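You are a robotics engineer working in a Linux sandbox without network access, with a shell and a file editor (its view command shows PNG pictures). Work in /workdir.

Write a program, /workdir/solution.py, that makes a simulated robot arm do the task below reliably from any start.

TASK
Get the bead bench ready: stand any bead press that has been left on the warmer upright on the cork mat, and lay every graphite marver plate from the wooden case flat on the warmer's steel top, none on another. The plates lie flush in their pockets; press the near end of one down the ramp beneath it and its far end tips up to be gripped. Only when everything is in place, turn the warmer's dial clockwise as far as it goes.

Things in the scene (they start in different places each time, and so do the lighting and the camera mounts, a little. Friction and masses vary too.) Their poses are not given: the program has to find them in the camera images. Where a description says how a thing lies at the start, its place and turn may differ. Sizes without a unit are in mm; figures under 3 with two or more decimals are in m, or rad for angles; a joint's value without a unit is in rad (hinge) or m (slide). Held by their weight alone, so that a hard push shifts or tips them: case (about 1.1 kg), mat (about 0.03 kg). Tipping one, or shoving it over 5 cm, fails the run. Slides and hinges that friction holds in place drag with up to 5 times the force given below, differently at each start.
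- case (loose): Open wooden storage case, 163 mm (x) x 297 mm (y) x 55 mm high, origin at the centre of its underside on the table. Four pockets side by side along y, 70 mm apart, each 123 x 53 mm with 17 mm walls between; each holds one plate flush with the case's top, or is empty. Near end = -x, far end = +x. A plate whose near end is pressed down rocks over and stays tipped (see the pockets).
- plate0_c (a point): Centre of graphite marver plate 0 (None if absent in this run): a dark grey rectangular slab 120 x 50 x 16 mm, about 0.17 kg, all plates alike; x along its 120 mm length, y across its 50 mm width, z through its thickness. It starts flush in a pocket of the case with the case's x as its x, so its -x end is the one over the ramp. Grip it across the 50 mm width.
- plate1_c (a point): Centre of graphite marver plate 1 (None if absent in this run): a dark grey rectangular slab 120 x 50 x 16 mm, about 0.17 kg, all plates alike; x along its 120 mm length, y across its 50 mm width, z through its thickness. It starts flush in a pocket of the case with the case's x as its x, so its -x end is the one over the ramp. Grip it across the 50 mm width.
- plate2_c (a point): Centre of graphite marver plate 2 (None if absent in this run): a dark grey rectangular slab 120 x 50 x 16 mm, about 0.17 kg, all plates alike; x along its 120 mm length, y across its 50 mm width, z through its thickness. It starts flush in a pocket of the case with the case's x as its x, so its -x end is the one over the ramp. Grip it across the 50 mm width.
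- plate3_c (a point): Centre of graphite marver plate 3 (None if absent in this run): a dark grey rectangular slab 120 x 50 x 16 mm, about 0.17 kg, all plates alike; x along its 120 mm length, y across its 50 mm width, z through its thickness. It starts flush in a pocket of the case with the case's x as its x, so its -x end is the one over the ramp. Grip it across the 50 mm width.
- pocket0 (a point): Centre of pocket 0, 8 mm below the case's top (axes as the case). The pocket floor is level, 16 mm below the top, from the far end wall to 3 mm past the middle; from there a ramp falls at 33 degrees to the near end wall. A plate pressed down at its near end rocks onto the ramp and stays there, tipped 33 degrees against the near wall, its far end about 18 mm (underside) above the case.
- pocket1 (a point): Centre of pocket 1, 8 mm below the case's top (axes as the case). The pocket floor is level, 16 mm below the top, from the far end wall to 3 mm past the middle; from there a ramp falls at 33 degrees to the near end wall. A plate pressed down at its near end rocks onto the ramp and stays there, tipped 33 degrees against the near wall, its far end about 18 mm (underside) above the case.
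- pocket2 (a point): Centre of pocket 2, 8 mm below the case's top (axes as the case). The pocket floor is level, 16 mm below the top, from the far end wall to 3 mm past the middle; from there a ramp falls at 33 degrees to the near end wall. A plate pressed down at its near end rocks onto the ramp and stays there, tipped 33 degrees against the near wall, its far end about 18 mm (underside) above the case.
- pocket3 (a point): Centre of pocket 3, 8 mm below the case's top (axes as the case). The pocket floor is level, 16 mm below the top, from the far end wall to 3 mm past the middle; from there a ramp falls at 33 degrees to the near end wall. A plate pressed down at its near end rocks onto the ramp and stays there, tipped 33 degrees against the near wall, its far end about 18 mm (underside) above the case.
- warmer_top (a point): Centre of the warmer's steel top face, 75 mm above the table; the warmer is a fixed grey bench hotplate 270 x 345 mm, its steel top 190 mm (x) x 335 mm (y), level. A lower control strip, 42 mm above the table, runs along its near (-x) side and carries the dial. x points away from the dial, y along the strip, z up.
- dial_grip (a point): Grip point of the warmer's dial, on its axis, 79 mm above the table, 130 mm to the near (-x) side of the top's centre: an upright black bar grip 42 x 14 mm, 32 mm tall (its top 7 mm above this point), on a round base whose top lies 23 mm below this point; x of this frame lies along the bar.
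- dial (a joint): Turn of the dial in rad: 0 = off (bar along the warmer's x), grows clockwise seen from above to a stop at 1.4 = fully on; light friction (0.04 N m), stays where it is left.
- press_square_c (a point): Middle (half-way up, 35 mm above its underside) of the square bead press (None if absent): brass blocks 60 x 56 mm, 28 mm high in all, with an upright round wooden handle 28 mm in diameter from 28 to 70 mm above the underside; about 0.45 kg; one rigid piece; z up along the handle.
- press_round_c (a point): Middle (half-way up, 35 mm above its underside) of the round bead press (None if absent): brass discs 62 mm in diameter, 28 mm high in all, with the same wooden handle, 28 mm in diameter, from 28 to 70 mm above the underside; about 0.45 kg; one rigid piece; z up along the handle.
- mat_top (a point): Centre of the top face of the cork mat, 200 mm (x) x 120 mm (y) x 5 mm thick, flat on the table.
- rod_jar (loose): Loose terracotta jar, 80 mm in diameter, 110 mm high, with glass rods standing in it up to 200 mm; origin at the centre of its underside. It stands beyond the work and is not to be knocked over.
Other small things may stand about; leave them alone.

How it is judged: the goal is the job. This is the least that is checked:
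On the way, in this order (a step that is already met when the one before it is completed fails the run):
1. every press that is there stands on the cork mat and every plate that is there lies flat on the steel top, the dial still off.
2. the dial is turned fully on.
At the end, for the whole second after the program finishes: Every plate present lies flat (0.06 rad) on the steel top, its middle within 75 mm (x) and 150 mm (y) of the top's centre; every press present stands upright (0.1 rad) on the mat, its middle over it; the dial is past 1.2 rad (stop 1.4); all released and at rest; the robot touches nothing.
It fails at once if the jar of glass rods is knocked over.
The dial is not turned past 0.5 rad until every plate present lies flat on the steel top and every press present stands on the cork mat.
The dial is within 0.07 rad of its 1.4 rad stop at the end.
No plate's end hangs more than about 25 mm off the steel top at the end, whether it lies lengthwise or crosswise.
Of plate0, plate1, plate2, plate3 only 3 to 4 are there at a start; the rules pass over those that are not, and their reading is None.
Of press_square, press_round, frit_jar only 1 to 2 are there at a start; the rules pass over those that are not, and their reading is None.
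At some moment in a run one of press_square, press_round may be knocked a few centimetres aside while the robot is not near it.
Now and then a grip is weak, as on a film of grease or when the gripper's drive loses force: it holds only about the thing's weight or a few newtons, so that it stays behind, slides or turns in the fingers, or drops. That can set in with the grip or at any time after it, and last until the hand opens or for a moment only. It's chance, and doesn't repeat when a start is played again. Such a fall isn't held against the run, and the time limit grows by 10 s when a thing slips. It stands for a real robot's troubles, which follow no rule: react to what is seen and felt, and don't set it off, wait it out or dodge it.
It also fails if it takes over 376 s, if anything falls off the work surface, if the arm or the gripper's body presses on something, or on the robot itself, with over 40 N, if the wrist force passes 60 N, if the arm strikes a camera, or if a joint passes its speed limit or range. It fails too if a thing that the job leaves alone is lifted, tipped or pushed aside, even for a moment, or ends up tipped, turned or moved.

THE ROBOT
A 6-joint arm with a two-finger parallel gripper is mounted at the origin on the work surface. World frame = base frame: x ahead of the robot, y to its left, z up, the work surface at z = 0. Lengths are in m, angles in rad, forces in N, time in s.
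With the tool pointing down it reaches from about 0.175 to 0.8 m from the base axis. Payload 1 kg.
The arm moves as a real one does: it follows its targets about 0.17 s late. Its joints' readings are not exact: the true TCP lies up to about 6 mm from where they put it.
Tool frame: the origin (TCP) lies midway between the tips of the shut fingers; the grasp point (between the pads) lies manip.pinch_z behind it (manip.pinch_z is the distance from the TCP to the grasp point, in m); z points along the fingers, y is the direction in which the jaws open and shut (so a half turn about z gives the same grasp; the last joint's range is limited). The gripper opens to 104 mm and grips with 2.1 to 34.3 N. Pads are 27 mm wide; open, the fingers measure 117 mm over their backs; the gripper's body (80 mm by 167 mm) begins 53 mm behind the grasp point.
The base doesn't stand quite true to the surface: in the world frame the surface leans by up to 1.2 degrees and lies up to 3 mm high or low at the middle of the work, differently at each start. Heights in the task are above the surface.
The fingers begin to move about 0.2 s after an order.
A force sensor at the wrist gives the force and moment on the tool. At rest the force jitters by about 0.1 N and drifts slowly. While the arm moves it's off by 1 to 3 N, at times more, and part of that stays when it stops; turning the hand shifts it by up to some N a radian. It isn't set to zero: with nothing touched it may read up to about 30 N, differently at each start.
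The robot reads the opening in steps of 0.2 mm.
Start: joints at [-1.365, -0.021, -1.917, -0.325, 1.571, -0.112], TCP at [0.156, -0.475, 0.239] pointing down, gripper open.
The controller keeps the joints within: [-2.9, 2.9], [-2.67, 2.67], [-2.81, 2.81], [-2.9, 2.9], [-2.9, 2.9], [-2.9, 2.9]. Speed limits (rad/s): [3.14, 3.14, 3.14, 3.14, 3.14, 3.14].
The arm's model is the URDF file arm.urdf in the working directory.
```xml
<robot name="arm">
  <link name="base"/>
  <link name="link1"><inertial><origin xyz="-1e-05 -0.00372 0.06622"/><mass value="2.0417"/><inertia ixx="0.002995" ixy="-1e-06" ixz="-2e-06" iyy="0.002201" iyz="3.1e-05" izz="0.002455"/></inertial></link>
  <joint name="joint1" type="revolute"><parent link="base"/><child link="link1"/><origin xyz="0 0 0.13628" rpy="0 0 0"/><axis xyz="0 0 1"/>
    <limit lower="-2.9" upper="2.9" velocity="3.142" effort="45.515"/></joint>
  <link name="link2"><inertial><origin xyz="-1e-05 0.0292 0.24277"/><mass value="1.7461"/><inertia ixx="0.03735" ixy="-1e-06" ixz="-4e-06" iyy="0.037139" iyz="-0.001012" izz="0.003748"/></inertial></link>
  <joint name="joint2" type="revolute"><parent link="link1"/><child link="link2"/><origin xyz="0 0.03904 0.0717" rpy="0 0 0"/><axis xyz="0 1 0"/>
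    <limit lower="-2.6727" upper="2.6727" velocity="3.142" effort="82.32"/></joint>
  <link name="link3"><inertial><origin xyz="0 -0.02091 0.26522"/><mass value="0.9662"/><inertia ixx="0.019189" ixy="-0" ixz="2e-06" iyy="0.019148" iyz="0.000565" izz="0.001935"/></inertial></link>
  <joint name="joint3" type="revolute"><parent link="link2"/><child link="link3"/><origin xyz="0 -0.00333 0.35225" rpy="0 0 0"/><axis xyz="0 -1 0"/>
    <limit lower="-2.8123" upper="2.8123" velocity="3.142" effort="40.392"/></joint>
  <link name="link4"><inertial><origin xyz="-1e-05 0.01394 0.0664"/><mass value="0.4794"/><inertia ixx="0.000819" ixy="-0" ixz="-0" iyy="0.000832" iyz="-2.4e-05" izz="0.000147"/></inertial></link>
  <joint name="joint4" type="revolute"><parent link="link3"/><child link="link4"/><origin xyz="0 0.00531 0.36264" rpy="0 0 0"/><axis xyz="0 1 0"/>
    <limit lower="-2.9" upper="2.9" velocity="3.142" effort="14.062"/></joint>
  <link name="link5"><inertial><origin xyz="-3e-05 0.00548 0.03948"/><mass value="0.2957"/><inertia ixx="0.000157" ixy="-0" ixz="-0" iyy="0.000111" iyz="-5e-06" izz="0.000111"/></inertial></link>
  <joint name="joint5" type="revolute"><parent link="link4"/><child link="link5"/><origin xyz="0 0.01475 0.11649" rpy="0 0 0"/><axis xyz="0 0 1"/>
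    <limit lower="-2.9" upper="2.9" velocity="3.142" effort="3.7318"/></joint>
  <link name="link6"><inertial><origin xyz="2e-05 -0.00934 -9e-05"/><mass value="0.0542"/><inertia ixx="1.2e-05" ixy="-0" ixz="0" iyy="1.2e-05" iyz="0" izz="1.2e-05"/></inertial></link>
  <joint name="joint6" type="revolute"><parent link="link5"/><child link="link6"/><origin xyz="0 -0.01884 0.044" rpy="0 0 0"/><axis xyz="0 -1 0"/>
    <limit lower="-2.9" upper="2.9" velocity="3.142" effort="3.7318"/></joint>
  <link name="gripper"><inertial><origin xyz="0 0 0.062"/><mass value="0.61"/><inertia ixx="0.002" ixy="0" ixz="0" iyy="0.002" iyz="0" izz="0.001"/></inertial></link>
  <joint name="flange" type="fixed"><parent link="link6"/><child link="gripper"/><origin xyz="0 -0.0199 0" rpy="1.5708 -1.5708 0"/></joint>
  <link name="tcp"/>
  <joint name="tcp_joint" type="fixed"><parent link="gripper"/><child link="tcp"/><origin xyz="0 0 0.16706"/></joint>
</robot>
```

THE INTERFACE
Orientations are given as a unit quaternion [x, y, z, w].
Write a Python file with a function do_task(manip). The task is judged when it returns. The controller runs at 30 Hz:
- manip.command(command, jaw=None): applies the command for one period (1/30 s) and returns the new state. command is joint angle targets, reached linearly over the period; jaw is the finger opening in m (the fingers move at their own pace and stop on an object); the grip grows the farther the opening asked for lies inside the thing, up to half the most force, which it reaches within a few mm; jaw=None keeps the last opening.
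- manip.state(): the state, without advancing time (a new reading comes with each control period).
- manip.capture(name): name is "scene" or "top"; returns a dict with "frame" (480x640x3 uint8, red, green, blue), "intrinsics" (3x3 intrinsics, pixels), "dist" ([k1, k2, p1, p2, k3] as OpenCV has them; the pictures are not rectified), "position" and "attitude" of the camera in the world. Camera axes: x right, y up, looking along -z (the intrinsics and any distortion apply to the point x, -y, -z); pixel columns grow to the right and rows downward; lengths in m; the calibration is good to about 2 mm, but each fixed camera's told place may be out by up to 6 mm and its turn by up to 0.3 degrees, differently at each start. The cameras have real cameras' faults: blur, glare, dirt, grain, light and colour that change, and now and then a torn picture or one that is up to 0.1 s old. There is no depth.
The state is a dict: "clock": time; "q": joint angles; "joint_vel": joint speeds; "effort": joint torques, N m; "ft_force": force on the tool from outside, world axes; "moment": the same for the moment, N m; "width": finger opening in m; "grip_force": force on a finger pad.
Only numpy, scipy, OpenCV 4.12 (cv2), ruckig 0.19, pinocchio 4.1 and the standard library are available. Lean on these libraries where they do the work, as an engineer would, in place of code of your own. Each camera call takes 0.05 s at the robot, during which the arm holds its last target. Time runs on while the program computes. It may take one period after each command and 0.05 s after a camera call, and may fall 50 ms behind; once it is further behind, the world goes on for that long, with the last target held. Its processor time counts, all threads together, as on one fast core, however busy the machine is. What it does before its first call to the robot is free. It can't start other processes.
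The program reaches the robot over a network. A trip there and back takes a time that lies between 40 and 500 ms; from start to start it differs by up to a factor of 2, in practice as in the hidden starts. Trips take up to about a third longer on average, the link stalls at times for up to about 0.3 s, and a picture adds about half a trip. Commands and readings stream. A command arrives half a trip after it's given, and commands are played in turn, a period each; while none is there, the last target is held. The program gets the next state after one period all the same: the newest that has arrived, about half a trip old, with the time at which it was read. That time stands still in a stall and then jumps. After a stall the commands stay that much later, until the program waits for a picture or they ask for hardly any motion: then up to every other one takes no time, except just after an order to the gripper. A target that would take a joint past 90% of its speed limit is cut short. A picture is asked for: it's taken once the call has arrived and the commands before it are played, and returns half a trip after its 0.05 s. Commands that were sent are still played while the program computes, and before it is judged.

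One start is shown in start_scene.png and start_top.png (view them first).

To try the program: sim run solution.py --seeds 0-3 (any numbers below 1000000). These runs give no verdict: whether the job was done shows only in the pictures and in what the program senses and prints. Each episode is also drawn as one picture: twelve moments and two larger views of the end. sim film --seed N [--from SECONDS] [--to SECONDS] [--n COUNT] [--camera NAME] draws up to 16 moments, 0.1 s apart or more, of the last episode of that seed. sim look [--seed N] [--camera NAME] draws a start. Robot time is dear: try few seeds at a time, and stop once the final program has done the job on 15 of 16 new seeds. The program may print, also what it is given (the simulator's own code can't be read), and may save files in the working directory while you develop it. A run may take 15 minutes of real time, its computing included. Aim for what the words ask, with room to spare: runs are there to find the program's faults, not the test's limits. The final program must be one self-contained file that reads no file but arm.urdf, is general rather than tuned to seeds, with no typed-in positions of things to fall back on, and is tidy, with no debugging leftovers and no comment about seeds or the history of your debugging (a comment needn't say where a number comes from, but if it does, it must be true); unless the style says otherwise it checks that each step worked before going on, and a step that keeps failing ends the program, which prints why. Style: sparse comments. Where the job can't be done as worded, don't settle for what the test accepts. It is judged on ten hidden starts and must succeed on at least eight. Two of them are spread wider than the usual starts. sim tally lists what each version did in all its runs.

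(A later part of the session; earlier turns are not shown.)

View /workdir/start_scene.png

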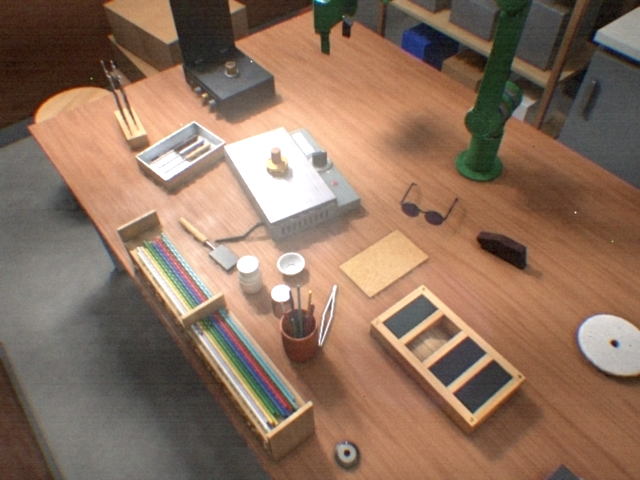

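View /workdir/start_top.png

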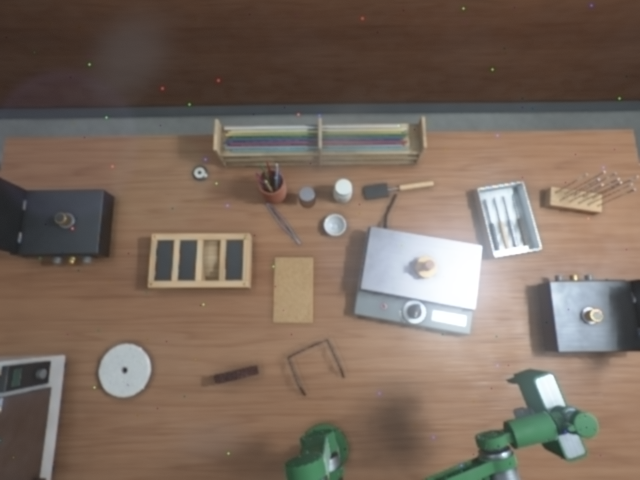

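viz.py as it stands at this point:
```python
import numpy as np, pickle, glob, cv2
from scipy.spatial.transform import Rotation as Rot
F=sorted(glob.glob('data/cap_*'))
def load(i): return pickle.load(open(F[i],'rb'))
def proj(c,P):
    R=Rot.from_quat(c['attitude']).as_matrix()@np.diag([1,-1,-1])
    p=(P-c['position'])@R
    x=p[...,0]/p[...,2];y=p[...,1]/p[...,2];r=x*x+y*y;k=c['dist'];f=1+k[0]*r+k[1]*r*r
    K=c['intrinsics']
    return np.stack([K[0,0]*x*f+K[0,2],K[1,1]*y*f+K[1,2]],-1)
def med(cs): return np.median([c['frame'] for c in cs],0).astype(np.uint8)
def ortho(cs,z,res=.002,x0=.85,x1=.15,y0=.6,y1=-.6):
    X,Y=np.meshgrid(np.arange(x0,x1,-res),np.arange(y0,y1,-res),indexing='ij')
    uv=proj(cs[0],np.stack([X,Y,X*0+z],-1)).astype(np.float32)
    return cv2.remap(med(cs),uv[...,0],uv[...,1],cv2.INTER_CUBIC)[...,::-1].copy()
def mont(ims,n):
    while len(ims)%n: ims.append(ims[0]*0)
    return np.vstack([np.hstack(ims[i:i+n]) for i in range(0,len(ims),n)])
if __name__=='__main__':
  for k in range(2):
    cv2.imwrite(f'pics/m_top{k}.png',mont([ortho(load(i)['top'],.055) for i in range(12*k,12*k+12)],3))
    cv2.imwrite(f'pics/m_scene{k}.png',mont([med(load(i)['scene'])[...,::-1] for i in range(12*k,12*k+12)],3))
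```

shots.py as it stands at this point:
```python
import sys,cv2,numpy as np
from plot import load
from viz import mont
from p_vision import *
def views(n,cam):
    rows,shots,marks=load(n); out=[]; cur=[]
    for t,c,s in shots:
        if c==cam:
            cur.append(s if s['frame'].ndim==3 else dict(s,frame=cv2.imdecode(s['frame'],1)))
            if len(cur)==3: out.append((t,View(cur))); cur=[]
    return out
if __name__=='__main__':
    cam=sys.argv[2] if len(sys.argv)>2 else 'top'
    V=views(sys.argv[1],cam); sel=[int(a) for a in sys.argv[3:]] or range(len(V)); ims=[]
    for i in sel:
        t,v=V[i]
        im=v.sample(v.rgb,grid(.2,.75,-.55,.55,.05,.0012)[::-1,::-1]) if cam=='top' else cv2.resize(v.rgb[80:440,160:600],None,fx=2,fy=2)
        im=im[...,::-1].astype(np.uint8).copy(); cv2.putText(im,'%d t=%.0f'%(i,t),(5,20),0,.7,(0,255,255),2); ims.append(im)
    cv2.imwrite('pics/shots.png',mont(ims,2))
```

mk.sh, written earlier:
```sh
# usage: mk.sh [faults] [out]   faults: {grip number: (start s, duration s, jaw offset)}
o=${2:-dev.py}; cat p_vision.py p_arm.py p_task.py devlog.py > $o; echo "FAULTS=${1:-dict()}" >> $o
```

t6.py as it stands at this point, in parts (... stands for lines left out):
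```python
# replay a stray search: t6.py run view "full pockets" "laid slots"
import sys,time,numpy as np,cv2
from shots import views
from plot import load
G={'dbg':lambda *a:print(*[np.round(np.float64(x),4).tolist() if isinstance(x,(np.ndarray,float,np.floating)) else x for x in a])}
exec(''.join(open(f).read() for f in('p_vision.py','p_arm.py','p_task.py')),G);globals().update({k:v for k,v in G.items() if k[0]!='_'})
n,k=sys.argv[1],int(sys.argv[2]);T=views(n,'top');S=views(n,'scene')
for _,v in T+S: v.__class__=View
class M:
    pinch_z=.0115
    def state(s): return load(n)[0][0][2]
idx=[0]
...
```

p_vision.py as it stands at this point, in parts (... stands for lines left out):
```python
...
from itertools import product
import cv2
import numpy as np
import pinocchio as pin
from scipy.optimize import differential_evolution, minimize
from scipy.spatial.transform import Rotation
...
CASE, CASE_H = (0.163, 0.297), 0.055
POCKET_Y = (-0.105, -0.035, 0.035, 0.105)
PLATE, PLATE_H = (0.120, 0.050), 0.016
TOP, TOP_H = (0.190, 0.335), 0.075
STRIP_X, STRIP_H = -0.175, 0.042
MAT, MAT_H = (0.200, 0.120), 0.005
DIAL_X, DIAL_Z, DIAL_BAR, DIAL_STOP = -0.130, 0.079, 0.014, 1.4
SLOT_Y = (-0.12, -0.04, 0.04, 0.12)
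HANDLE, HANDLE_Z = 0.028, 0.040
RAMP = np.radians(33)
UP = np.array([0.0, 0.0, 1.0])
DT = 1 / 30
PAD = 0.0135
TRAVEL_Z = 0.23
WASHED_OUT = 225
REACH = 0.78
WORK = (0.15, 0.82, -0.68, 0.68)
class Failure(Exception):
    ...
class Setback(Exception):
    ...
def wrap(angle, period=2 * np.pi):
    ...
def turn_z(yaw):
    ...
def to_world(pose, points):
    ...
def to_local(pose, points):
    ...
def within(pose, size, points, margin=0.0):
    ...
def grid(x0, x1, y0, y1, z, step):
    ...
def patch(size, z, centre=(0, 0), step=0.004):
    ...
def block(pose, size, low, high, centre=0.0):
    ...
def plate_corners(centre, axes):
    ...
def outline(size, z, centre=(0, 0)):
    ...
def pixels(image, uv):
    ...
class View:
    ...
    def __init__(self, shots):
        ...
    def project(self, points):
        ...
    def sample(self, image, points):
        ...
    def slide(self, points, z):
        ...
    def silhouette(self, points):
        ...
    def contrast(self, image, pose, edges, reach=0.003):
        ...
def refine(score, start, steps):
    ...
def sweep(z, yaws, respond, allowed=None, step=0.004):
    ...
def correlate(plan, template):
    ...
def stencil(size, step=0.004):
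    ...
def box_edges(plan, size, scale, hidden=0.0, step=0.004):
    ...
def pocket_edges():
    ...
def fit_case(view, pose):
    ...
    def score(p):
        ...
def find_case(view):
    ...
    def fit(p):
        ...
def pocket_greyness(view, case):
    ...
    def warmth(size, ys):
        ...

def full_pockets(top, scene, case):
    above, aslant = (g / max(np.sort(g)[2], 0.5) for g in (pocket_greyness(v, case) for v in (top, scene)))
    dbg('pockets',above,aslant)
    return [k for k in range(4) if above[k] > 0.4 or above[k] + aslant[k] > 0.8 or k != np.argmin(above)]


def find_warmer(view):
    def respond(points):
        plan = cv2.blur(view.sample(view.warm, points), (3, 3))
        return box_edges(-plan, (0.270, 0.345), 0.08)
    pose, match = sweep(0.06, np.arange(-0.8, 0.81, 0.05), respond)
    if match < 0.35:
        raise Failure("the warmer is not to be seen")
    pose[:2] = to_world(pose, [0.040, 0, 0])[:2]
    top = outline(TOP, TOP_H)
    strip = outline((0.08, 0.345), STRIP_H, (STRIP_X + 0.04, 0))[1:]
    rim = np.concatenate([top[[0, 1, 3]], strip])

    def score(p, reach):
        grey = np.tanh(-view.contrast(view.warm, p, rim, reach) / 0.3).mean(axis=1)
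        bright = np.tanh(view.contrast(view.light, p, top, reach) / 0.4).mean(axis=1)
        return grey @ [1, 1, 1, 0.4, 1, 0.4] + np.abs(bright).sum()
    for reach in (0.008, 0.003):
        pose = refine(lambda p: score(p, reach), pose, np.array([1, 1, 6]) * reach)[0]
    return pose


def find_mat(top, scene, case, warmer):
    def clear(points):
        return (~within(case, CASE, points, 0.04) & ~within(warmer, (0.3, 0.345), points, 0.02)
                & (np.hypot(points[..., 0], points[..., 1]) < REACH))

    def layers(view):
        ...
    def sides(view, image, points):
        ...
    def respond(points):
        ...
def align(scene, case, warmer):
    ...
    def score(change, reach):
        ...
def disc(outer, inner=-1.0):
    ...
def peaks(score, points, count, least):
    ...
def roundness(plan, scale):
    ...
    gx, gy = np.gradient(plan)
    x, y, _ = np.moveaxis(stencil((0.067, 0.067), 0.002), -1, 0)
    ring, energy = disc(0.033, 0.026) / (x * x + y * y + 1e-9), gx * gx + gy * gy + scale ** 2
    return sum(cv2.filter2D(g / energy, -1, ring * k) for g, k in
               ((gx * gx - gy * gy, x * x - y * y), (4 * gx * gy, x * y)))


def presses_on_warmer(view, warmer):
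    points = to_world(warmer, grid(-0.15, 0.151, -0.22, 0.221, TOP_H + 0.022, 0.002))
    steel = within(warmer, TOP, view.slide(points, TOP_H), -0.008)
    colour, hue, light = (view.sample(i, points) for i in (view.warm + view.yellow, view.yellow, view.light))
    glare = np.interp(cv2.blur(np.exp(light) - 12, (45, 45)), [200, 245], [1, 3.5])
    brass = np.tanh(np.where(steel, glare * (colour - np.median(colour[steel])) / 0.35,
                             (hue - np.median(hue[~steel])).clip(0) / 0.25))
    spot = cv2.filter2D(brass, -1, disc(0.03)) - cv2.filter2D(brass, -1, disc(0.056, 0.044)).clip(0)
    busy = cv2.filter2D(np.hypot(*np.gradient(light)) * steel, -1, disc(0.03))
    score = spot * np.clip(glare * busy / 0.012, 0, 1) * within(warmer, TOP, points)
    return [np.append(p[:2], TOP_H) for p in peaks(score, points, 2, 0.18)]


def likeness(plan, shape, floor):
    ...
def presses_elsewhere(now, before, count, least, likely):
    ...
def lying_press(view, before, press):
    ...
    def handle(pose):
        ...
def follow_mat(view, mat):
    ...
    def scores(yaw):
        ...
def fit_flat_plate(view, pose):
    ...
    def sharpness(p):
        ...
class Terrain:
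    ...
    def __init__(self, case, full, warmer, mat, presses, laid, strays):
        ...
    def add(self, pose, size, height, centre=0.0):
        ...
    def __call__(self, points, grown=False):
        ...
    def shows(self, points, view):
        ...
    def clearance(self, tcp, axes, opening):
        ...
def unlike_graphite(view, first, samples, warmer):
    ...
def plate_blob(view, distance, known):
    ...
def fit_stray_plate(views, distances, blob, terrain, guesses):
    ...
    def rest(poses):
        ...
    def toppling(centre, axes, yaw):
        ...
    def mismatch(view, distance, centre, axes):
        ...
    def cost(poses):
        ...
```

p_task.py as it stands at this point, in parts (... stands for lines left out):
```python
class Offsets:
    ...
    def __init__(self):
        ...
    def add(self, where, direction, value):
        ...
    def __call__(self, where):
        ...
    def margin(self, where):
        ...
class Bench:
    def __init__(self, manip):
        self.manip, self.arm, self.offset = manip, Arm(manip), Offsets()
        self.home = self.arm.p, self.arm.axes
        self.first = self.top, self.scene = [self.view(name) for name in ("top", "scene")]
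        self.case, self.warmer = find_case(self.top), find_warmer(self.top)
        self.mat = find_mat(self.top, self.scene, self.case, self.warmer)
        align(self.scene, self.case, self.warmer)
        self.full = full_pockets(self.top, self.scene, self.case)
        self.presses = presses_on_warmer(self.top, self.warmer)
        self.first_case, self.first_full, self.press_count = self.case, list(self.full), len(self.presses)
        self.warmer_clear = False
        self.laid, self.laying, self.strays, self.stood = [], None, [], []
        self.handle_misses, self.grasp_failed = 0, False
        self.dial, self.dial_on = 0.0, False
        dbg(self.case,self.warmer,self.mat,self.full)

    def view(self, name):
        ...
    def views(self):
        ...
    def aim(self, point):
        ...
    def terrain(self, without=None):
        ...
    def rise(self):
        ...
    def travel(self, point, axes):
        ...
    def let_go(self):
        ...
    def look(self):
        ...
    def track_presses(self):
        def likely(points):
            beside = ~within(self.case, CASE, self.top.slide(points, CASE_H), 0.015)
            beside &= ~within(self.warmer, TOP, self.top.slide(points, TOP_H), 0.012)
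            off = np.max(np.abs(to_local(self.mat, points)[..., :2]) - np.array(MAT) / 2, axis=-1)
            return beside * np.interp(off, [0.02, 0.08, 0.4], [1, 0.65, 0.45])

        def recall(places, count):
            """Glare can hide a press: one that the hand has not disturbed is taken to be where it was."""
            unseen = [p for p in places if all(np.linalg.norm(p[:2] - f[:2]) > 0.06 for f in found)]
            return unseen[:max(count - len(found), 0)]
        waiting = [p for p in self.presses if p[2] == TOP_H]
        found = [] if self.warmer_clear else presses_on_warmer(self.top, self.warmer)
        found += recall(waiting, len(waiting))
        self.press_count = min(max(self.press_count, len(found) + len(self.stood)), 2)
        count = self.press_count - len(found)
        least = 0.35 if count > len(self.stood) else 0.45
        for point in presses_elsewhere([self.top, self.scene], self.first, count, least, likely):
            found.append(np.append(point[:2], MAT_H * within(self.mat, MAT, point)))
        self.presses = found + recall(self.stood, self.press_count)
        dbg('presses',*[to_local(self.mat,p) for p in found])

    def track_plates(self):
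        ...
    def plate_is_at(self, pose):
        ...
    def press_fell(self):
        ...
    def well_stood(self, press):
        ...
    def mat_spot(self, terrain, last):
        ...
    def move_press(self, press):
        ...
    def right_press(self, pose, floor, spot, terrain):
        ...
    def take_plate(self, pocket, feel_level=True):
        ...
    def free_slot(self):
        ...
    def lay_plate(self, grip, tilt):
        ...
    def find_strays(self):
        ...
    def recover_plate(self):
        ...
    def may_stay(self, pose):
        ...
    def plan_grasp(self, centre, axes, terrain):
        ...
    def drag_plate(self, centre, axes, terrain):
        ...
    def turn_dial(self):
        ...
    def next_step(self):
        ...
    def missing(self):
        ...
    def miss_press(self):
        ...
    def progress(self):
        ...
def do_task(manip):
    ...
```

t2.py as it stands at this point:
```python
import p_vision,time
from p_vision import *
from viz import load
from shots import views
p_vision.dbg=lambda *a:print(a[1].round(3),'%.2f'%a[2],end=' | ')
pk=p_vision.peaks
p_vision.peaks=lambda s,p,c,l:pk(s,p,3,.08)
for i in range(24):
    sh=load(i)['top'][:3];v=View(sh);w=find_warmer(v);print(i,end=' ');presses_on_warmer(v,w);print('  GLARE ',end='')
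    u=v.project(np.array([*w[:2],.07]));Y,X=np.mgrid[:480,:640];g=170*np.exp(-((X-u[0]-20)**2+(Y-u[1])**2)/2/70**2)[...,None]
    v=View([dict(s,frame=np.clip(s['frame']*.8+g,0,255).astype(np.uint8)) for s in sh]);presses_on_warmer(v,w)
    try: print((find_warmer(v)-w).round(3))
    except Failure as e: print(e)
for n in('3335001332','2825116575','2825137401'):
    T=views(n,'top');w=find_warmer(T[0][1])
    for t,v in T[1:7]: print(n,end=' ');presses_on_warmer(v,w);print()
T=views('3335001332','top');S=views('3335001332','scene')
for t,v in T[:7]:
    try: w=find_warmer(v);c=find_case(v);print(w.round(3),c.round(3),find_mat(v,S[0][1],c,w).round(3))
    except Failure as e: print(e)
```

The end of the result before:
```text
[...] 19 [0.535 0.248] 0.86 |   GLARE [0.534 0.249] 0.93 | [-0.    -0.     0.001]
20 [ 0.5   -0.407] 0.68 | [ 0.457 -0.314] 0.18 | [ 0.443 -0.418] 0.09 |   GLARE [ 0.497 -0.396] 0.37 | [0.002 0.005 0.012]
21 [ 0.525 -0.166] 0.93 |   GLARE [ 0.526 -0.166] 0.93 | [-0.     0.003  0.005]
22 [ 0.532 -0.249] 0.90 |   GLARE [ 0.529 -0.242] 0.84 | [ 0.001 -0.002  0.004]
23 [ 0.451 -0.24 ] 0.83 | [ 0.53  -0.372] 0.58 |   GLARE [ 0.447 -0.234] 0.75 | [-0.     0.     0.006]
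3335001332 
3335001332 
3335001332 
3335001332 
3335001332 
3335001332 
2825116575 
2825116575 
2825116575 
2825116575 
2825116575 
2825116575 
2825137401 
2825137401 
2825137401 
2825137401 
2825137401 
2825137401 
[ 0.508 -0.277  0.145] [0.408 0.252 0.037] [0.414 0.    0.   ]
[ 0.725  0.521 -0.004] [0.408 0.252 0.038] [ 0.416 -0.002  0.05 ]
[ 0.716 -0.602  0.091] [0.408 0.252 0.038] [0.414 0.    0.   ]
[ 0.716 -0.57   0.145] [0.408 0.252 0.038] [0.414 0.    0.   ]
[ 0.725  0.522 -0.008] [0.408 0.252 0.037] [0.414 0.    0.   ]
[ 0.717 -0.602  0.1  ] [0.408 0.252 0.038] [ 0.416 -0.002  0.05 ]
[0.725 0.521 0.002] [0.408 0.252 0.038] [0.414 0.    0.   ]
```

```bash
cd /workdir; python - <<'E'
s=open('p_vision.py').read()
def rep(a,b):
    global s
    assert a in s,a
    s=s.replace(a,b)
a=s.index("def find_warmer"); b=s.index("    if match < 0.35")
s=s[:a]+'''def find_warmer(view, scene, case):
    def sides(camera, points):
        return box_edges(-cv2.blur(camera.sample(camera.warm, points), (3, 3)), (0.270, 0.345), 0.08)

    def respond(points):
        wood = [cv2.blur(v.sample(w, points), (61, 81)) for v, w in zip((view, scene), wooden)]
        return sides(view, points) + 0.5 * cv2.dilate(sides(scene, points), np.ones((7, 7))) - 0.6 * sum(wood)
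    wooden = [np.float32((v.warm > 0.4 * np.median(v.sample(v.warm, grid(*WORK, 0, 0.02))))
                         & (v.light > np.log(25))) for v in (view, scene)]
    pose, match = sweep(0.06, np.arange(-0.8, 0.81, 0.05), respond,
                        lambda points: ~within(case, CASE, points, 0.12) & in_reach(points, 0.06))
    dbg('warmer',pose[:2],match)
'''+s[b:]
rep("if match < 0.35:","if match < 0.15:")
rep('''        return (~within(case, CASE, points, 0.04) & ~within(warmer, (0.3, 0.345), points, 0.02)
                & (np.hypot(points[..., 0], points[..., 1]) < REACH))''','''        return ~within(case, CASE, points, 0.04) & ~within(warmer, (0.3, 0.345), points, 0.02) & in_reach(points)''')
rep("def grid(",'''def in_reach(points, margin=0.0):
    return np.hypot(points[..., 0], points[..., 1]) < REACH - margin


def grid(''')
rep('''def presses_on_warmer(view, warmer):
    points = to_world(warmer, grid(-0.15, 0.151, -0.22, 0.221, TOP_H + 0.022, 0.002))
''','''def brass_on_steel(view, warmer, points):
''')
rep('''    score = spot * np.clip(glare * busy / 0.012, 0, 1) * within(warmer, TOP, points)
    return [np.append(p[:2], TOP_H) for p in peaks(score, points, 2, 0.18)]
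''','''    return spot * np.clip(glare * busy / 0.012, 0, 1) * within(warmer, TOP, points)


def presses_on_warmer(top, scene, warmer):
    points = to_world(warmer, grid(-0.15, 0.151, -0.22, 0.221, TOP_H + 0.022, 0.002))
    above, aslant = (brass_on_steel(view, warmer, points).clip(0) for view in (top, scene))
    if DEBUG: 
        for sc in(above,aslant): peaks(sc,points,3,.1); print('/',end=' ')
    support = cv2.dilate(aslant, np.ones((9, 9)))
    washed = cv2.blur(top.sample(top.light, points), (15, 15)) > np.log(WASHED_OUT + 12)
    return [np.append(p[:2], TOP_H) for p in peaks(above * (1 + support) + 0.6 * aslant * washed, points, 2, 0.3)]
''')
rep("[200, 245], [1, 3.5]","[215, 250], [1, 3]")
s+="DEBUG=0\n"
open('p_vision.py','w').write(s)
s=open('p_task.py').read()
rep("        self.case, self.warmer = find_case(self.top), find_warmer(self.top)\n","        self.case = find_case(self.top)\n        self.warmer = find_warmer(self.top, self.scene, self.case)\n")
s=s.replace("presses_on_warmer(self.top, self.warmer)","presses_on_warmer(self.top, self.scene, self.warmer)")
open('p_task.py','w').write(s)
E
cat > t2.py <<'E'
import p_vision,time
from p_vision import *
from viz import load
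from shots import views
p_vision.DEBUG=1
D=lambda *a:print(((a[1]*1e3).round().astype(int)),'%.2f'%a[2],end=' ') if a[0]!='align' else 0
p_vision.dbg=D
for i in range(24):
    sh=load(i)['top'][:3];v=View(sh);sc=View(load(i)['scene'][:3]);c=find_case(v);print(i,end=' ');w=find_warmer(v,sc,c);align(sc,c,w);print(':',end='');presses_on_warmer(v,sc,w)
    if i in(0,1,9,10,12,18,20,23):
        print('\n     GLARE ',end='')
        u=v.project(np.array([*w[:2],.07]));Y,X=np.mgrid[:480,:640];g=170*np.exp(-((X-u[0]-20)**2+(Y-u[1])**2)/2/70**2)[...,None]
        v=View([dict(s,frame=np.clip(s['frame']*.8+g,0,255).astype(np.uint8)) for s in sh]);presses_on_warmer(v,sc,w)
        try: print((find_warmer(v,View(load(i)['scene'][:3]),c)-w).round(3),end='')
        except Failure as e: print(e,end='')
    print()
T=views('3335001332','top');S=views('3335001332','scene')
for (t,v),(t,sc) in zip(T[:7],S):
    try: c=find_case(v);w=find_warmer(v,sc,c);print(w.round(3),end=' ');align(sc,c,w);presses_on_warmer(v,sc,w);print()
    except Failure as e: print(e)
E
python t2.py
```

```text
0 [483 277] 1.08 :[476 219] 0.85 / [483 220] 0.88 / [476 220] 1.60 
     GLARE [477 222] 0.24 / [483 220] 0.88 / [479 221] 0.95 [479 277] 0.93 [ 0.    -0.002  0.007]
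1 [ 483 -284] 1.01 :[ 505 -258] 0.92 / [ 512 -249] 0.73 [ 483 -300] 0.23 [ 527 -193] 0.11 / [ 505 -257] 1.60 
     GLARE [ 503 -248] 0.52 / [ 512 -249] 0.73 [ 483 -300] 0.23 [ 527 -193] 0.11 / [ 507 -249] 1.32 [ 482 -280] 0.78 [-0.     0.001 -0.006]
2 [ 481 -271] 0.94 :[ 506 -219] 0.91 [ 538 -322] 0.89 / [ 509 -205] 0.76 [ 546 -294] 0.67 [ 522 -346] 0.41 / [ 506 -218] 1.60 [ 538 -319] 1.37 
3 [486 272] 1.13 :[487 320] 0.84 / [494 322] 0.96 / [487 320] 1.65 
4 [482 288] 1.10 :[505 370] 0.82 / [513 374] 0.96 [560 211] 0.18 [480 195] 0.17 / [506 370] 1.62 
5 [466 271] 1.06 :[538 346] 0.90 [450 175] 0.88 / [546 345] 0.99 [460 179] 0.81 / [538 346] 1.78 [451 175] 1.60 
6 [503 280] 1.06 :[509 268] 0.94 [591 342] 0.92 / [597 344] 0.98 [513 270] 0.90 / [591 342] 1.82 [510 268] 1.79 
7 [479 268] 1.20 :[556 278] 0.83 / [555 271] 0.60 [609 291] 0.17 / [555 278] 1.33 
8 [486 280] 1.16 :[482 179] 0.87 / [490 184] 0.81 / [483 179] 1.58 
9 [ 490 -275] 0.99 :[ 501 -310] 0.86 / [ 515 -276] 0.58 / [ 503 -304] 1.15 
     GLARE / [ 515 -276] 0.58 / [ 514 -280] 0.39 [ 494 -271] 0.60 [0.002 0.003 0.006]
10 [ 490 -276] 1.08 :[ 488 -312] 0.88 [ 540 -395] 0.11 / [ 494 -308] 0.77 [ 516 -252] 0.21 [ 591 -338] 0.20 / [ 488 -312] 1.55 
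     GLARE [ 485 -305] 0.41 / [ 494 -308] 0.77 [ 516 -252] 0.21 [ 591 -338] 0.20 / [ 491 -306] 1.14 [ 490 -280] 0.86 [-0.001 -0.001 -0.003]
11 [502 292] 1.07 :/ / 
12 [ 474 -280] 0.80 :[ 546 -282] 0.82 / [ 552 -272] 0.90 / [ 547 -281] 1.55 
     GLARE / [ 552 -272] 0.90 / [ 551 -272] 0.58 [ 476 -296] 0.38 [ 0.005 -0.015  0.016]
13 [490 282] 1.10 :[534 333] 0.83 / [541 338] 0.97 / [534 333] 1.64 
14 [471 277] 1.07 :[473 284] 0.83 / [479 288] 1.00 / [474 284] 1.65 
15 [468 273] 1.04 :[480 366] 0.83 / [487 367] 0.94 / [481 366] 1.62 
16 [ 482 -288] 0.89 :[ 489 -263] 0.89 / [ 497 -258] 0.69 [ 528 -210] 0.12 / [ 490 -263] 1.50 
17 [495 280] 1.16 :[565 246] 0.88 / [558 252] 0.85 / [564 246] 1.62 
18 [ 492 -260] 1.06 :/ / 
     GLARE / / [ 488 -259] 0.65 [0.003 0.001 0.014]
19 [486 284] 1.07 :[535 248] 0.86 / [541 252] 0.85 / [535 248] 1.60 
20 [ 480 -304] 1.04 :[ 500 -406] 0.70 / [ 502 -397] 0.79 / [ 500 -406] 1.25 
     GLARE [ 498 -396] 0.35 / [ 502 -397] 0.79 / [ 500 -397] 1.09 [ 477 -294] 0.75 [0.002 0.005 0.01 ]
21 [ 509 -277] 0.97 :[ 525 -166] 0.93 / [ 528 -165] 0.56 / [ 525 -166] 1.45 
22 [ 477 -290] 1.09 :[ 532 -249] 0.90 / [ 543 -232] 0.65 [ 517 -281] 0.55 / [ 532 -249] 1.49 
23 [ 473 -291] 0.86 :[ 451 -240] 0.83 [ 531 -374] 0.43 / [ 458 -234] 0.79 [ 536 -341] 0.73 [ 515 -396] 0.66 / [ 451 -240] 1.48 [ 525 -384] 0.75 
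     GLARE [ 448 -234] 0.66 / [ 458 -234] 0.79 [ 536 -341] 0.73 [ 515 -396] 0.66 / [ 452 -237] 1.60 [ 536 -341] 0.44 [ 468 -287] 0.61 [-0.     0.001  0.004]
[ 474 -280] 0.86 [ 0.508 -0.277  0.145] [ 546 -280] 0.88 / [ 552 -271] 0.90 / [ 546 -280] 1.66 
[ 474 -280] 0.48 [ 0.507 -0.277  0.143] / / 
[ 474 -280] 0.39 [ 0.508 -0.277  0.145] / / 
[ 474 -280] 0.56 [ 0.506 -0.277  0.145] / / 
[ 474 -280] 0.49 [ 0.506 -0.277  0.145] / / 
[ 474 -280] 0.47 [ 0.507 -0.277  0.147] / / 
[ 474 -280] 0.43 [ 0.507 -0.277  0.143] / /
```

```bash
cd /workdir; python - <<'E'
s=open('p_vision.py').read()
a=s.index("    if DEBUG:"); b=s.index("    support = cv2.dilate(aslant"); s=s[:a]+s[b:]
s=s.replace("DEBUG=0\n","")
s=s.replace('''    return [np.append(p[:2], TOP_H) for p in peaks(above * (1 + support) + 0.6 * aslant * washed, points, 2, 0.3)]''','''    blind = washed & (cv2.dilate(above, np.ones((61, 61))) < 0.2)
    score = above * (1 + support) + 0.6 * aslant * blind
    return [np.append(p[:2], TOP_H) for p in peaks(score, points, 2, 0.3)]''')
open('p_vision.py','w').write(s)
E
cat > final.sh <<'E'
cat p_vision.py p_arm.py p_task.py | grep -v 'dbg(' > solution.py
E
sh final.sh; cat -n solution.py | sed -n '1,1200p' | awk 'length>125' ; wc -l solution.py; python -c "import ast;ast.parse(open('solution.py').read())"; sh mk.sh; sim run dev.py --seeds 100-103 | grep -v -e ' de ' -e align -e pockets -e ' peak ' -e lift -e ' warmer '
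```

```text
   465	        way = points + np.multiply.outer([0.006, 0.014, 0.03, 0.06], ray / ray[2]).reshape(4, *[1] * (points.ndim - 1), 3)
  1059	        clutter = np.float32(unlike_graphite(self.first[0], self.first[0], samples, self.warmer) < distances[0] + 0.15)
1239 solution.py
seed 100: ran (178.65 s, 5.92 s of it while the program computed)
  peaks (forces smoothed over 0.04 s; joint_speed as a share of its limit): {'wrist_N': 13.67, 'joint_speed': 0.5}
  printed:
    data/run_4060032450.pkl
       0.0 [0.4439, -0.2577, -0.0031] [0.5355, 0.2786, 0.1635] [0.582, 0.0, 0.0] [0, 1, 2, 3]
      13.6 grip 0.0276 17.147 [-0.3887, 0.3696, 0.8711, 0.1287, 0.0953, 0.0036]
      14.5 weight 5.3275
      20.8 press down [0.0009, -0.0, -0.0002] 0.0276
      24.9 presses [0.0241, -0.0078, 0.005]
      34.9 level 0.0028 x 0.0028 tilt 0.576
      40.0 grip 0.0501 17.0424 [-1.3292, 5.2086, 1.0683, 0.8922, 0.0776, 0.4524]
      51.0 down [0.001, 0.0013, 0.0013] 0.0501
      55.3 presses [0.0238, -0.0074, 0.005]
      55.3 seen [0.0055, 0.0143] [-0.0021, -0.0057, -0.0492] 0.5389
      65.5 level 0.0031 x 0.0027 tilt 0.576
      70.6 grip 0.0499 17.1377 [-0.1205, 0.4218, 0.2319, 0.0444, 0.0082, 0.0297]
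      81.1 down [0.001, 0.0013, 0.0] 0.0499
      85.4 presses [0.0239, -0.0077, 0.005]
      85.4 seen [0.0036, 0.0125] [0.0025, 0.0034, -0.0228] 0.548
      95.7 level 0.0034 x 0.0024 tilt 0.576
     100.8 grip 0.0499 17.0832 [-0.6778, 0.1077, 0.6804, 0.07, 0.0237, 0.0433]
     111.1 down [0.0015, 0.0004, 0.0001] 0.0499
     115.2 presses [0.0241, -0.0073, 0.005]
     115.2 seen [0.005, 0.0109] [0.0004, 0.0024, -0.0123] 0.583
     125.9 level 0.0037 x 0.0025 tilt 0.576
     130.9 grip 0.0501 16.9833 [0.0208, 0.0224, 0.214, -0.0097, -0.0078, -0.0067]
     139.8 drooping [0.0008, 0.0001, 0.0194]
     142.0 down [0.0004, 0.0, 0.0031] 0.0499
     146.2 presses [0.0235, -0.0074, 0.005]
     152.3 blobs [0.385, 0.5629, 0.1715] [0.336, 0.5628, 0.1727] [0.266, 0.5616, 0.1751] [0.1631, 0.5621, 0.1749] [0.0253, 0.547, 0.2901] [0.0186, 0.1611, -0.5574] [0.0153, 0.4855, 0.4419]
     156.8 presses [0.024, -0.0079, 0.005]
     166.6 grip 0.014 17.075 [-1.0181, -0.2455, 1.277, -0.0875, 0.1767, -0.0135]
     171.6 dial 0.7211 1.4175 0.0166 [5.0339, 1.3549, -7.2588, 0.1787, -0.9669, 0.7374]
     175.2 presses [0.0246, -0.0078, 0.005]
     175.2 The bench is ready.
seed 101: ran (129.95 s, 4.1 s of it while the program computed)
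  peaks (forces smoothed over 0.04 s; joint_speed as a share of its limit): {'wrist_N': 15.69, 'joint_speed': 0.46}
  printed:
    data/run_4059971717.pkl
       0.0 [0.4452, 0.3403, 0.2165] [0.535, -0.2873, -0.055] [0.45, -0.02, 0.0] [1, 2, 3]
      15.0 level -0.0035 x 0.0041 tilt 0.576
      20.0 grip 0.0499 17.1341 [1.0459, 5.7329, 1.1574, 0.8941, -0.2933, 0.3725]
      31.1 down [0.0005, -0.0013, 0.0079] 0.0499
      35.3 presses
      35.3 seen [0.0051, -0.005] [-0.0017, 0.009, -0.0185] 0.6374
      45.4 level -0.0039 x 0.0039 tilt 0.576
      50.4 grip 0.0499 17.1092 [1.1187, 1.0781, -0.073, 0.1629, -0.1057, 0.0863]
      61.2 down [0.0008, -0.0015, -0.0008] 0.0499
      65.5 presses
      65.5 seen [0.0059, -0.005] [-0.0, -0.0008, -0.011] 0.5447
      76.0 level -0.0045 x 0.0036 tilt 0.576
      81.0 grip 0.0499 17.0936 [1.1265, 1.2806, 0.2122, 0.244, -0.1722, 0.1138]
      91.8 down [0.0014, -0.0005, -0.0001] 0.0499
      96.1 presses
      96.1 seen [0.0062, -0.0031] [0.0008, -0.0012, -0.0161] 0.6262
     103.2 recentre -3.2183 0.0071
     105.2 grip 0.0143 16.7263 [1.0328, -0.5985, -0.1756, -0.0215, -0.0559, -0.1639]
     108.0 dial 0.502 0.7331 0.014 [-6.0119, 0.3928, 6.7857, 0.2835, 1.0317, 0.5058]
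     108.0 turning the dial: the dial did not reach its stop
     111.7 presses
     119.9 grip 0.014 17.1386 [0.0997, 0.4399, 0.475, 0.0577, 0.029, 0.0087]
     122.7 dial 0.9494 1.4112 0.0156 [0.0496, -5.6698, -5.7329, -1.0282, -0.1179, 0.9435]
     126.9 presses
     126.9 The bench is ready.
seed 102: ran (128.62 s, 5.28 s of it while the program computed)
  peaks (forces smoothed over 0.04 s; joint_speed as a share of its limit): {'wrist_N': 14.43, 'joint_speed': 0.49}
  printed:
    data/run_4060005854.pkl
       0.0 [0.418, -0.2768, 0.0052] [0.5331, 0.2831, 0.0264] [0.4656, -0.0239, 0.05] [0, 1, 3]
      12.1 moving a plate: the plate did not tip
      15.6 presses
      19.3 blobs [0.3457, 0.4242, -0.1697] [0.336, 0.424, -0.1699] [0.266, 0.4247, -0.1696] [0.266, 0.4811, 0.4272] [0.175, 0.4265, -0.169] [0.0255, 0.6016, 0.4487]
      26.6 level -0.0021 x -0.0062 tilt 0.576
      30.8 recentre 2.0553 0.0062
      32.8 grip 0.0499 17.1089 [0.3412, -0.9741, -0.4199, -0.1058, -0.0813, -0.024]
      43.2 down [0.0012, 0.0015, 0.0096] 0.0499
      47.3 presses
      47.3 seen [-0.0061, -0.0009] [0.0016, 0.0003, -0.0361] 0.5073
      58.5 level -0.0032 x -0.0063 tilt 0.576
      63.5 grip 0.0503 16.9423 [-0.1285, -0.3894, 0.3514, -0.0655, -0.0886, -0.0406]
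      74.1 down [0.0012, 0.0011, -0.0009] 0.0503
      78.3 presses
      78.3 seen [-0.0047, -0.0013] [-0.0002, 0.0014, -0.0005] 0.5347
      88.7 level -0.0037 x -0.0065 tilt 0.576
      93.6 grip 0.0503 16.9607 [0.4676, -0.5357, 0.0847, -0.0669, -0.0695, -0.0357]
     104.3 down [0.0014, 0.0007, -0.0006] 0.0503
     108.5 presses
     108.5 seen [-0.0044, -0.0019] [0.0008, 0.0011, 0.0031] 0.5684
     116.7 grip 0.015 16.4007 [-1.8542, -0.9758, 2.2153, -0.1837, 0.3527, -0.1899]
     121.8 dial 0.8591 1.421 0.0168 [0.7793, -2.0216, -2.321, -0.3687, -0.1784, 0.8329]
     125.4 presses
     125.4 The bench is ready.
seed 103: refused: no start without overlap in 40 draws; the last: tweezers (tweezers_c1) and rod_jar (rod_jar_c0) overlap by 5.0 mm
seed 100 drawn, picture: /workdir/pics/film_46_100.png
seed 101 drawn, picture: /workdir/pics/film_46_101.png
seed 102 drawn, picture: /workdir/pics/film_46_102.png
4 run; prints shown for 3 of 4 runs
```

```bash
cd /workdir; python plot.py 4060005854 7 33; cp pics/plot.png pics/plot2.png; python plot.py 4059971717 100 124; grep -n '^def \|^class ' solution.py | awk -F: '{print $1": "$2}' | cut -c1-50 | paste - - -
```

View /workdir/pics/plot2.png

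View /workdir/pics/plot.png

```text
31: class Failure(Exception)	35: class Setback(Exception)	39: def wrap(angle, period=2 * np.pi)
43: def turn_z(yaw)	48: def to_world(pose, points)	53: def to_local(pose, points)
57: def within(pose, size, points, margin=0.0)	61: def in_reach(points, margin=0.0)	65: def grid(x0, x1, y0, y1, z, step)
70: def patch(size, z, centre=(0, 0), step=0.004)	75: def block(pose, size, low, high, centre=0.0)	80: def plate_corners(centre, axes)
84: def outline(size, z, centre=(0, 0))	94: def pixels(image, uv)	100: class View
144: def refine(score, start, steps)	151: def sweep(z, yaws, respond, allowed=None, ste	169: def correlate(plan, template)
175: def stencil(size, step=0.004)	180: def box_edges(plan, size, scale, hidden=0.0, 	193: def pocket_edges()
197: def fit_case(view, pose)	205: def find_case(view)	222: def pocket_greyness(view, case)
232: def full_pockets(top, scene, case)	237: def find_warmer(view, scene, case)	264: def find_mat(top, scene, case, warmer)
290: def align(scene, case, warmer)	308: def disc(outer, inner=-1.0)	314: def peaks(score, points, count, least)
325: def roundness(plan, scale)	334: def brass_on_steel(view, warmer, points)	345: def presses_on_warmer(top, scene, warmer)
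355: def likeness(plan, shape, floor)	365: def presses_elsewhere(now, before, count, lea	378: def lying_press(view, before, press)
399: def follow_mat(view, mat)	414: def fit_flat_plate(view, pose)	425: class Terrain
476: def unlike_graphite(view, first, samples, war	485: def plate_blob(view, distance, known)	503: def fit_stray_plate(views, distances, blob, t
571: def hand(yaw, tilt=0.0)	577: class Arm	743: class Offsets
767: class Bench	1220: def do_task(manip)
```

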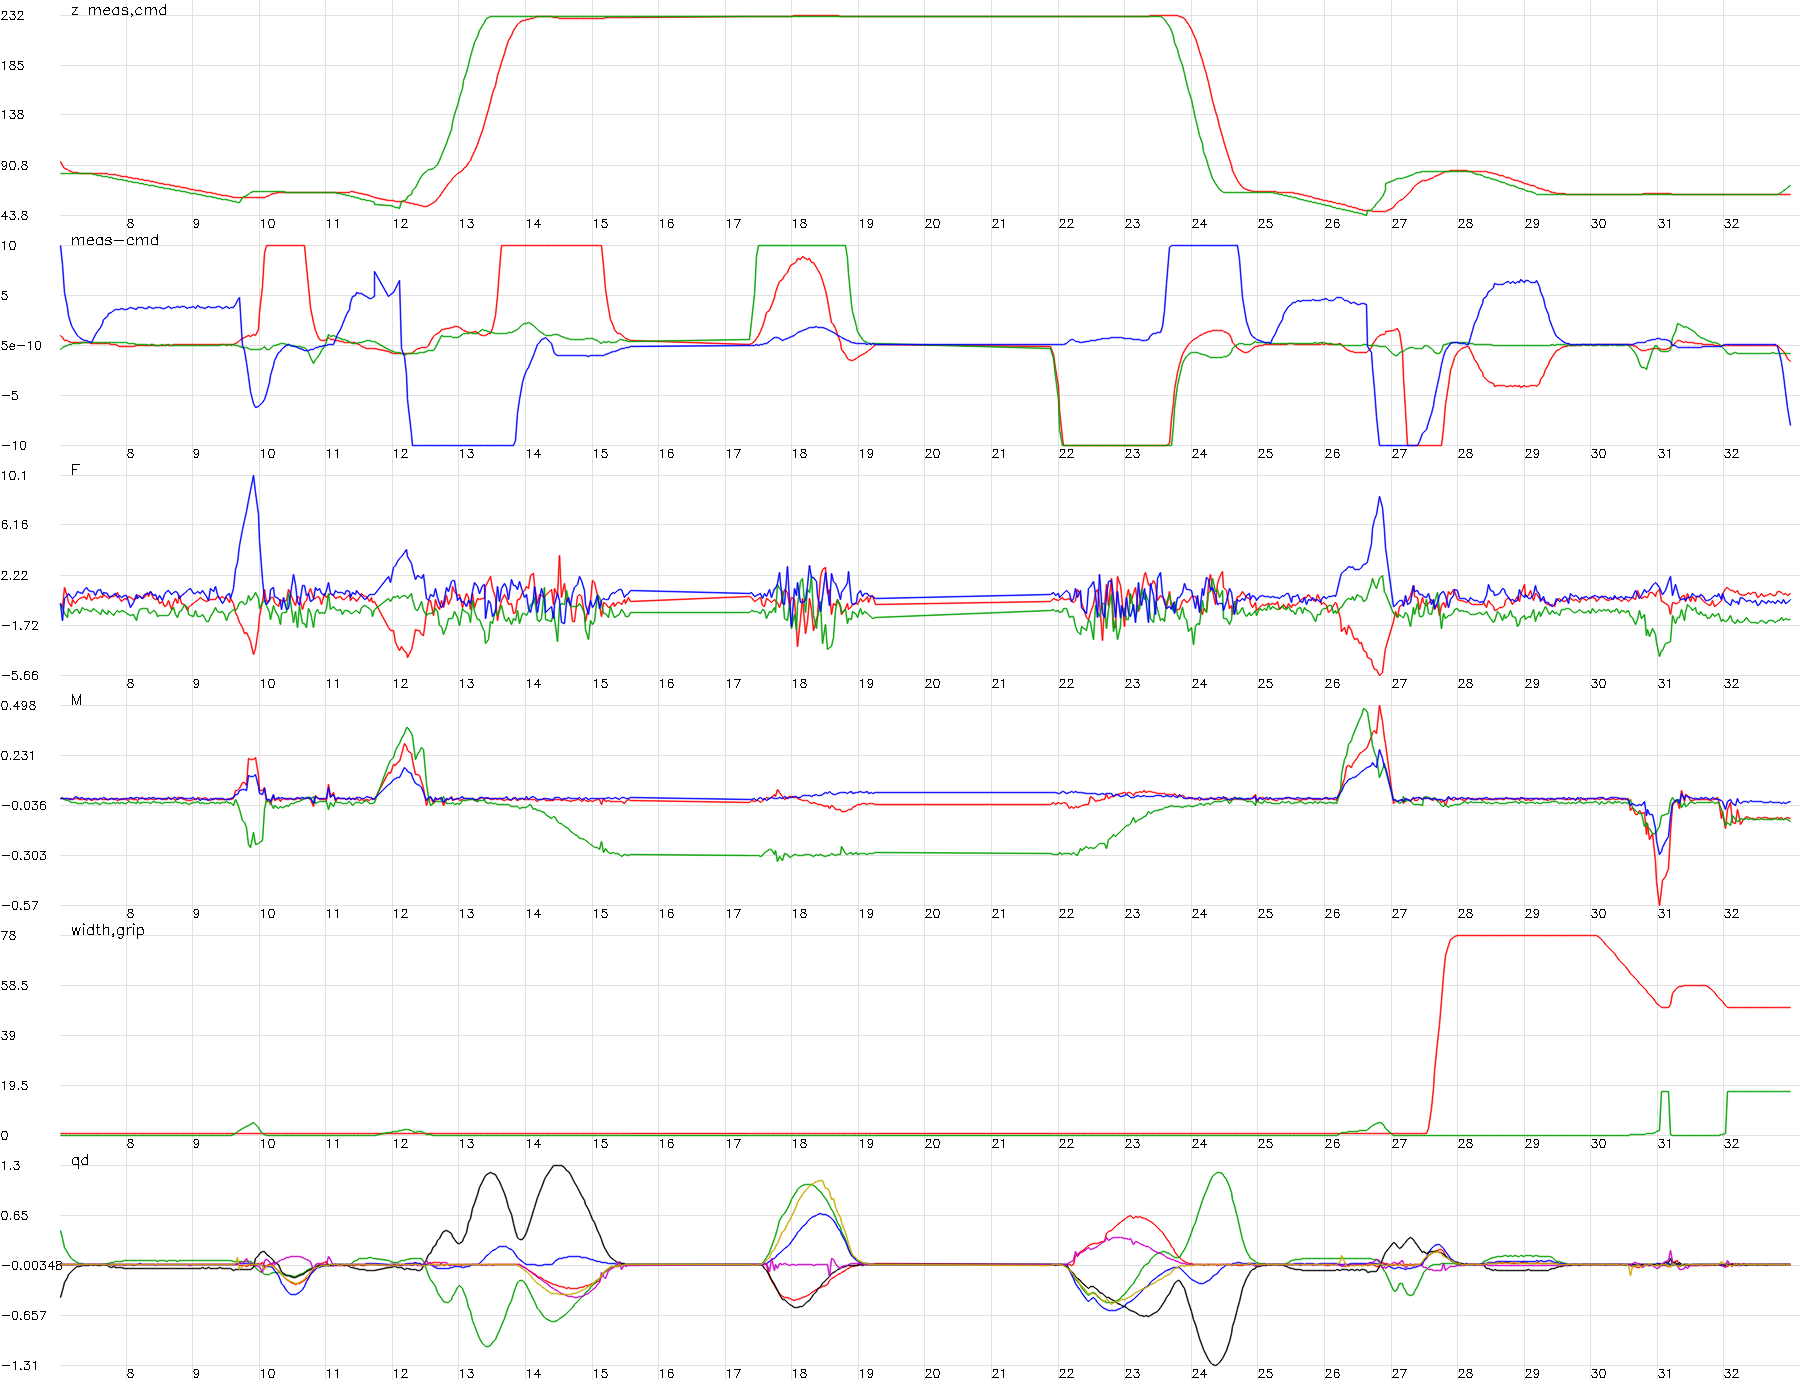

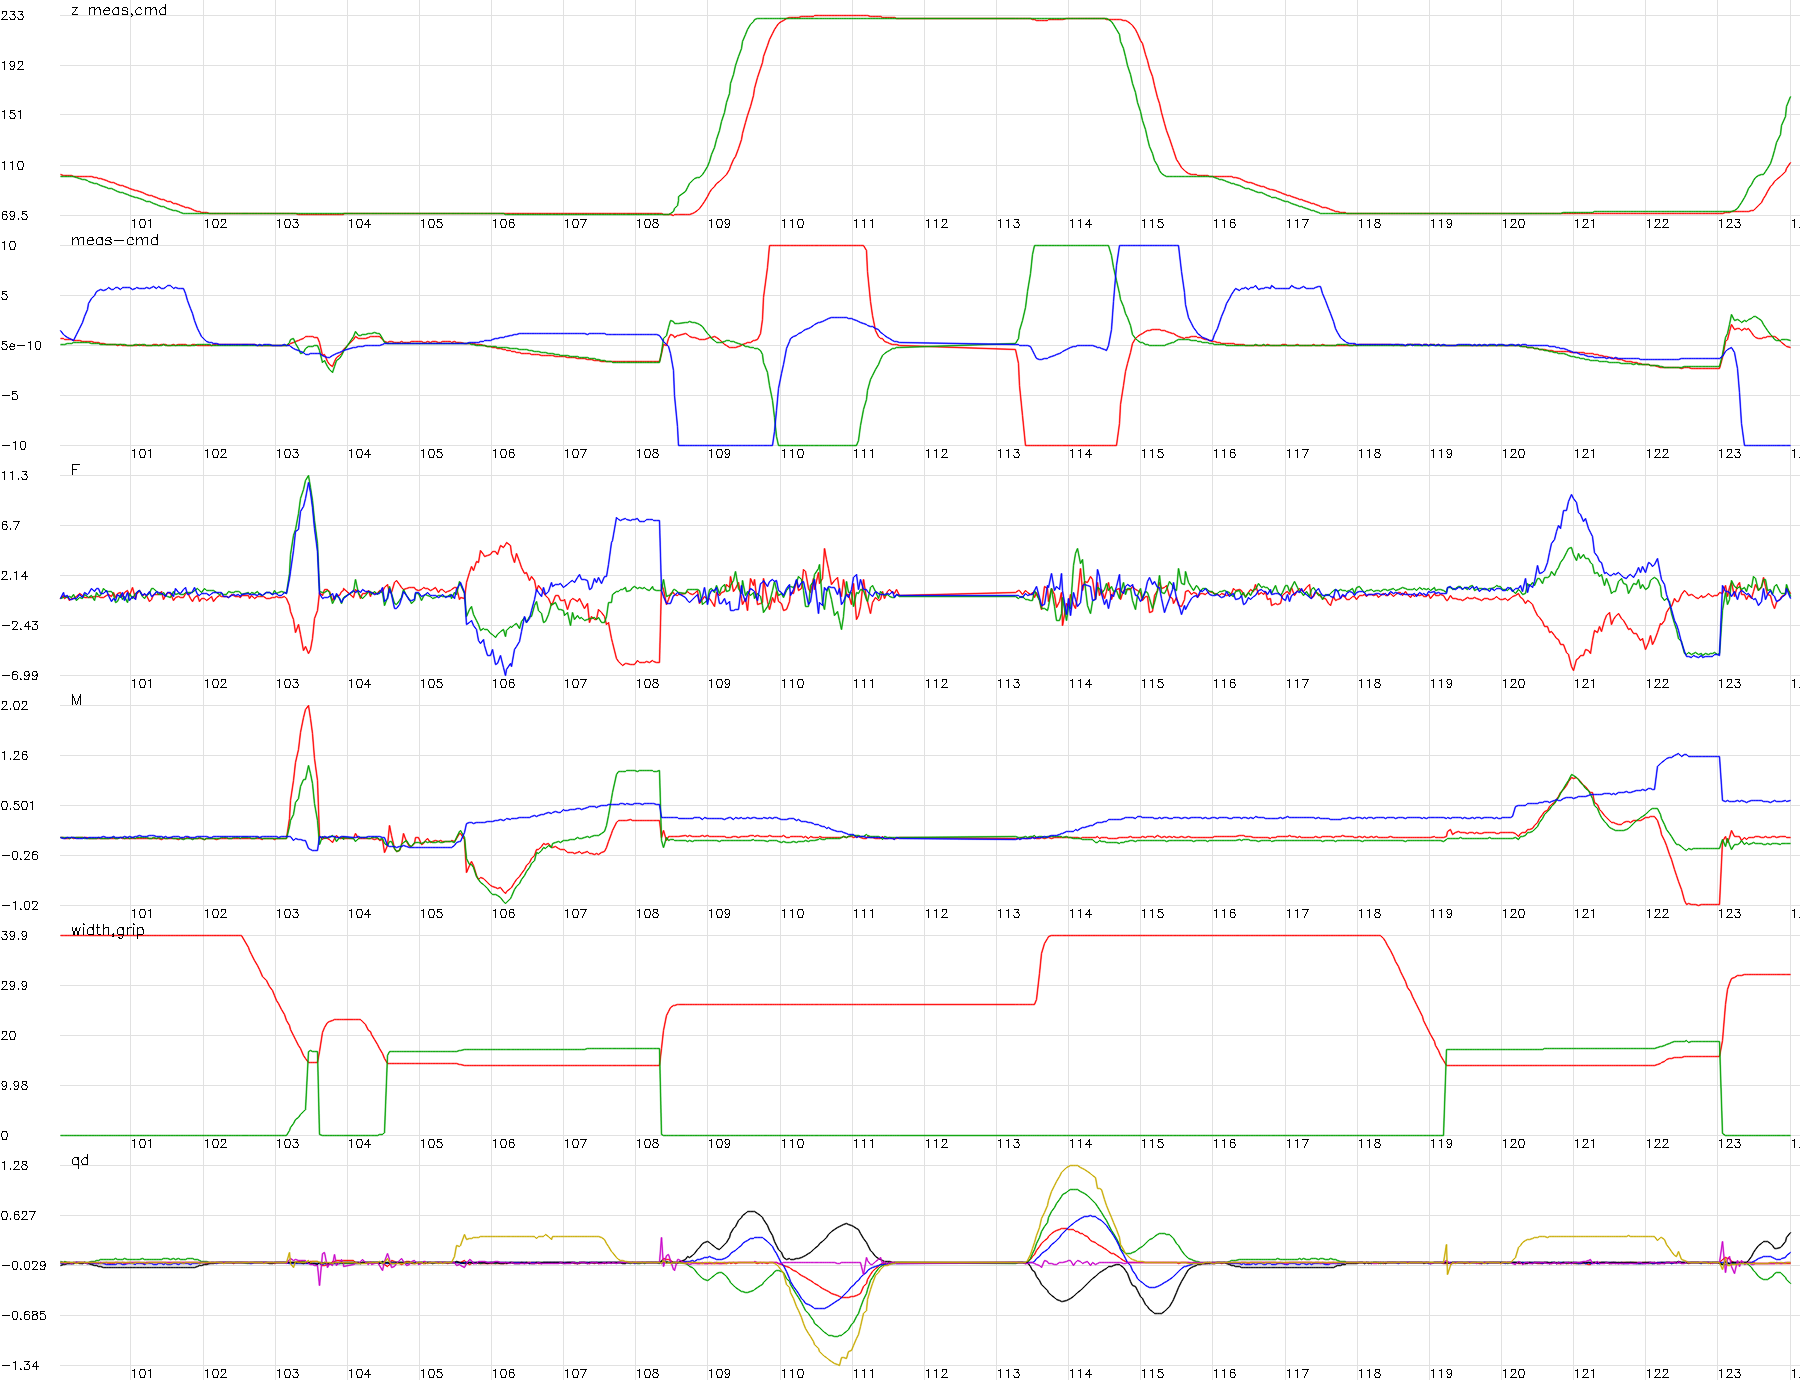

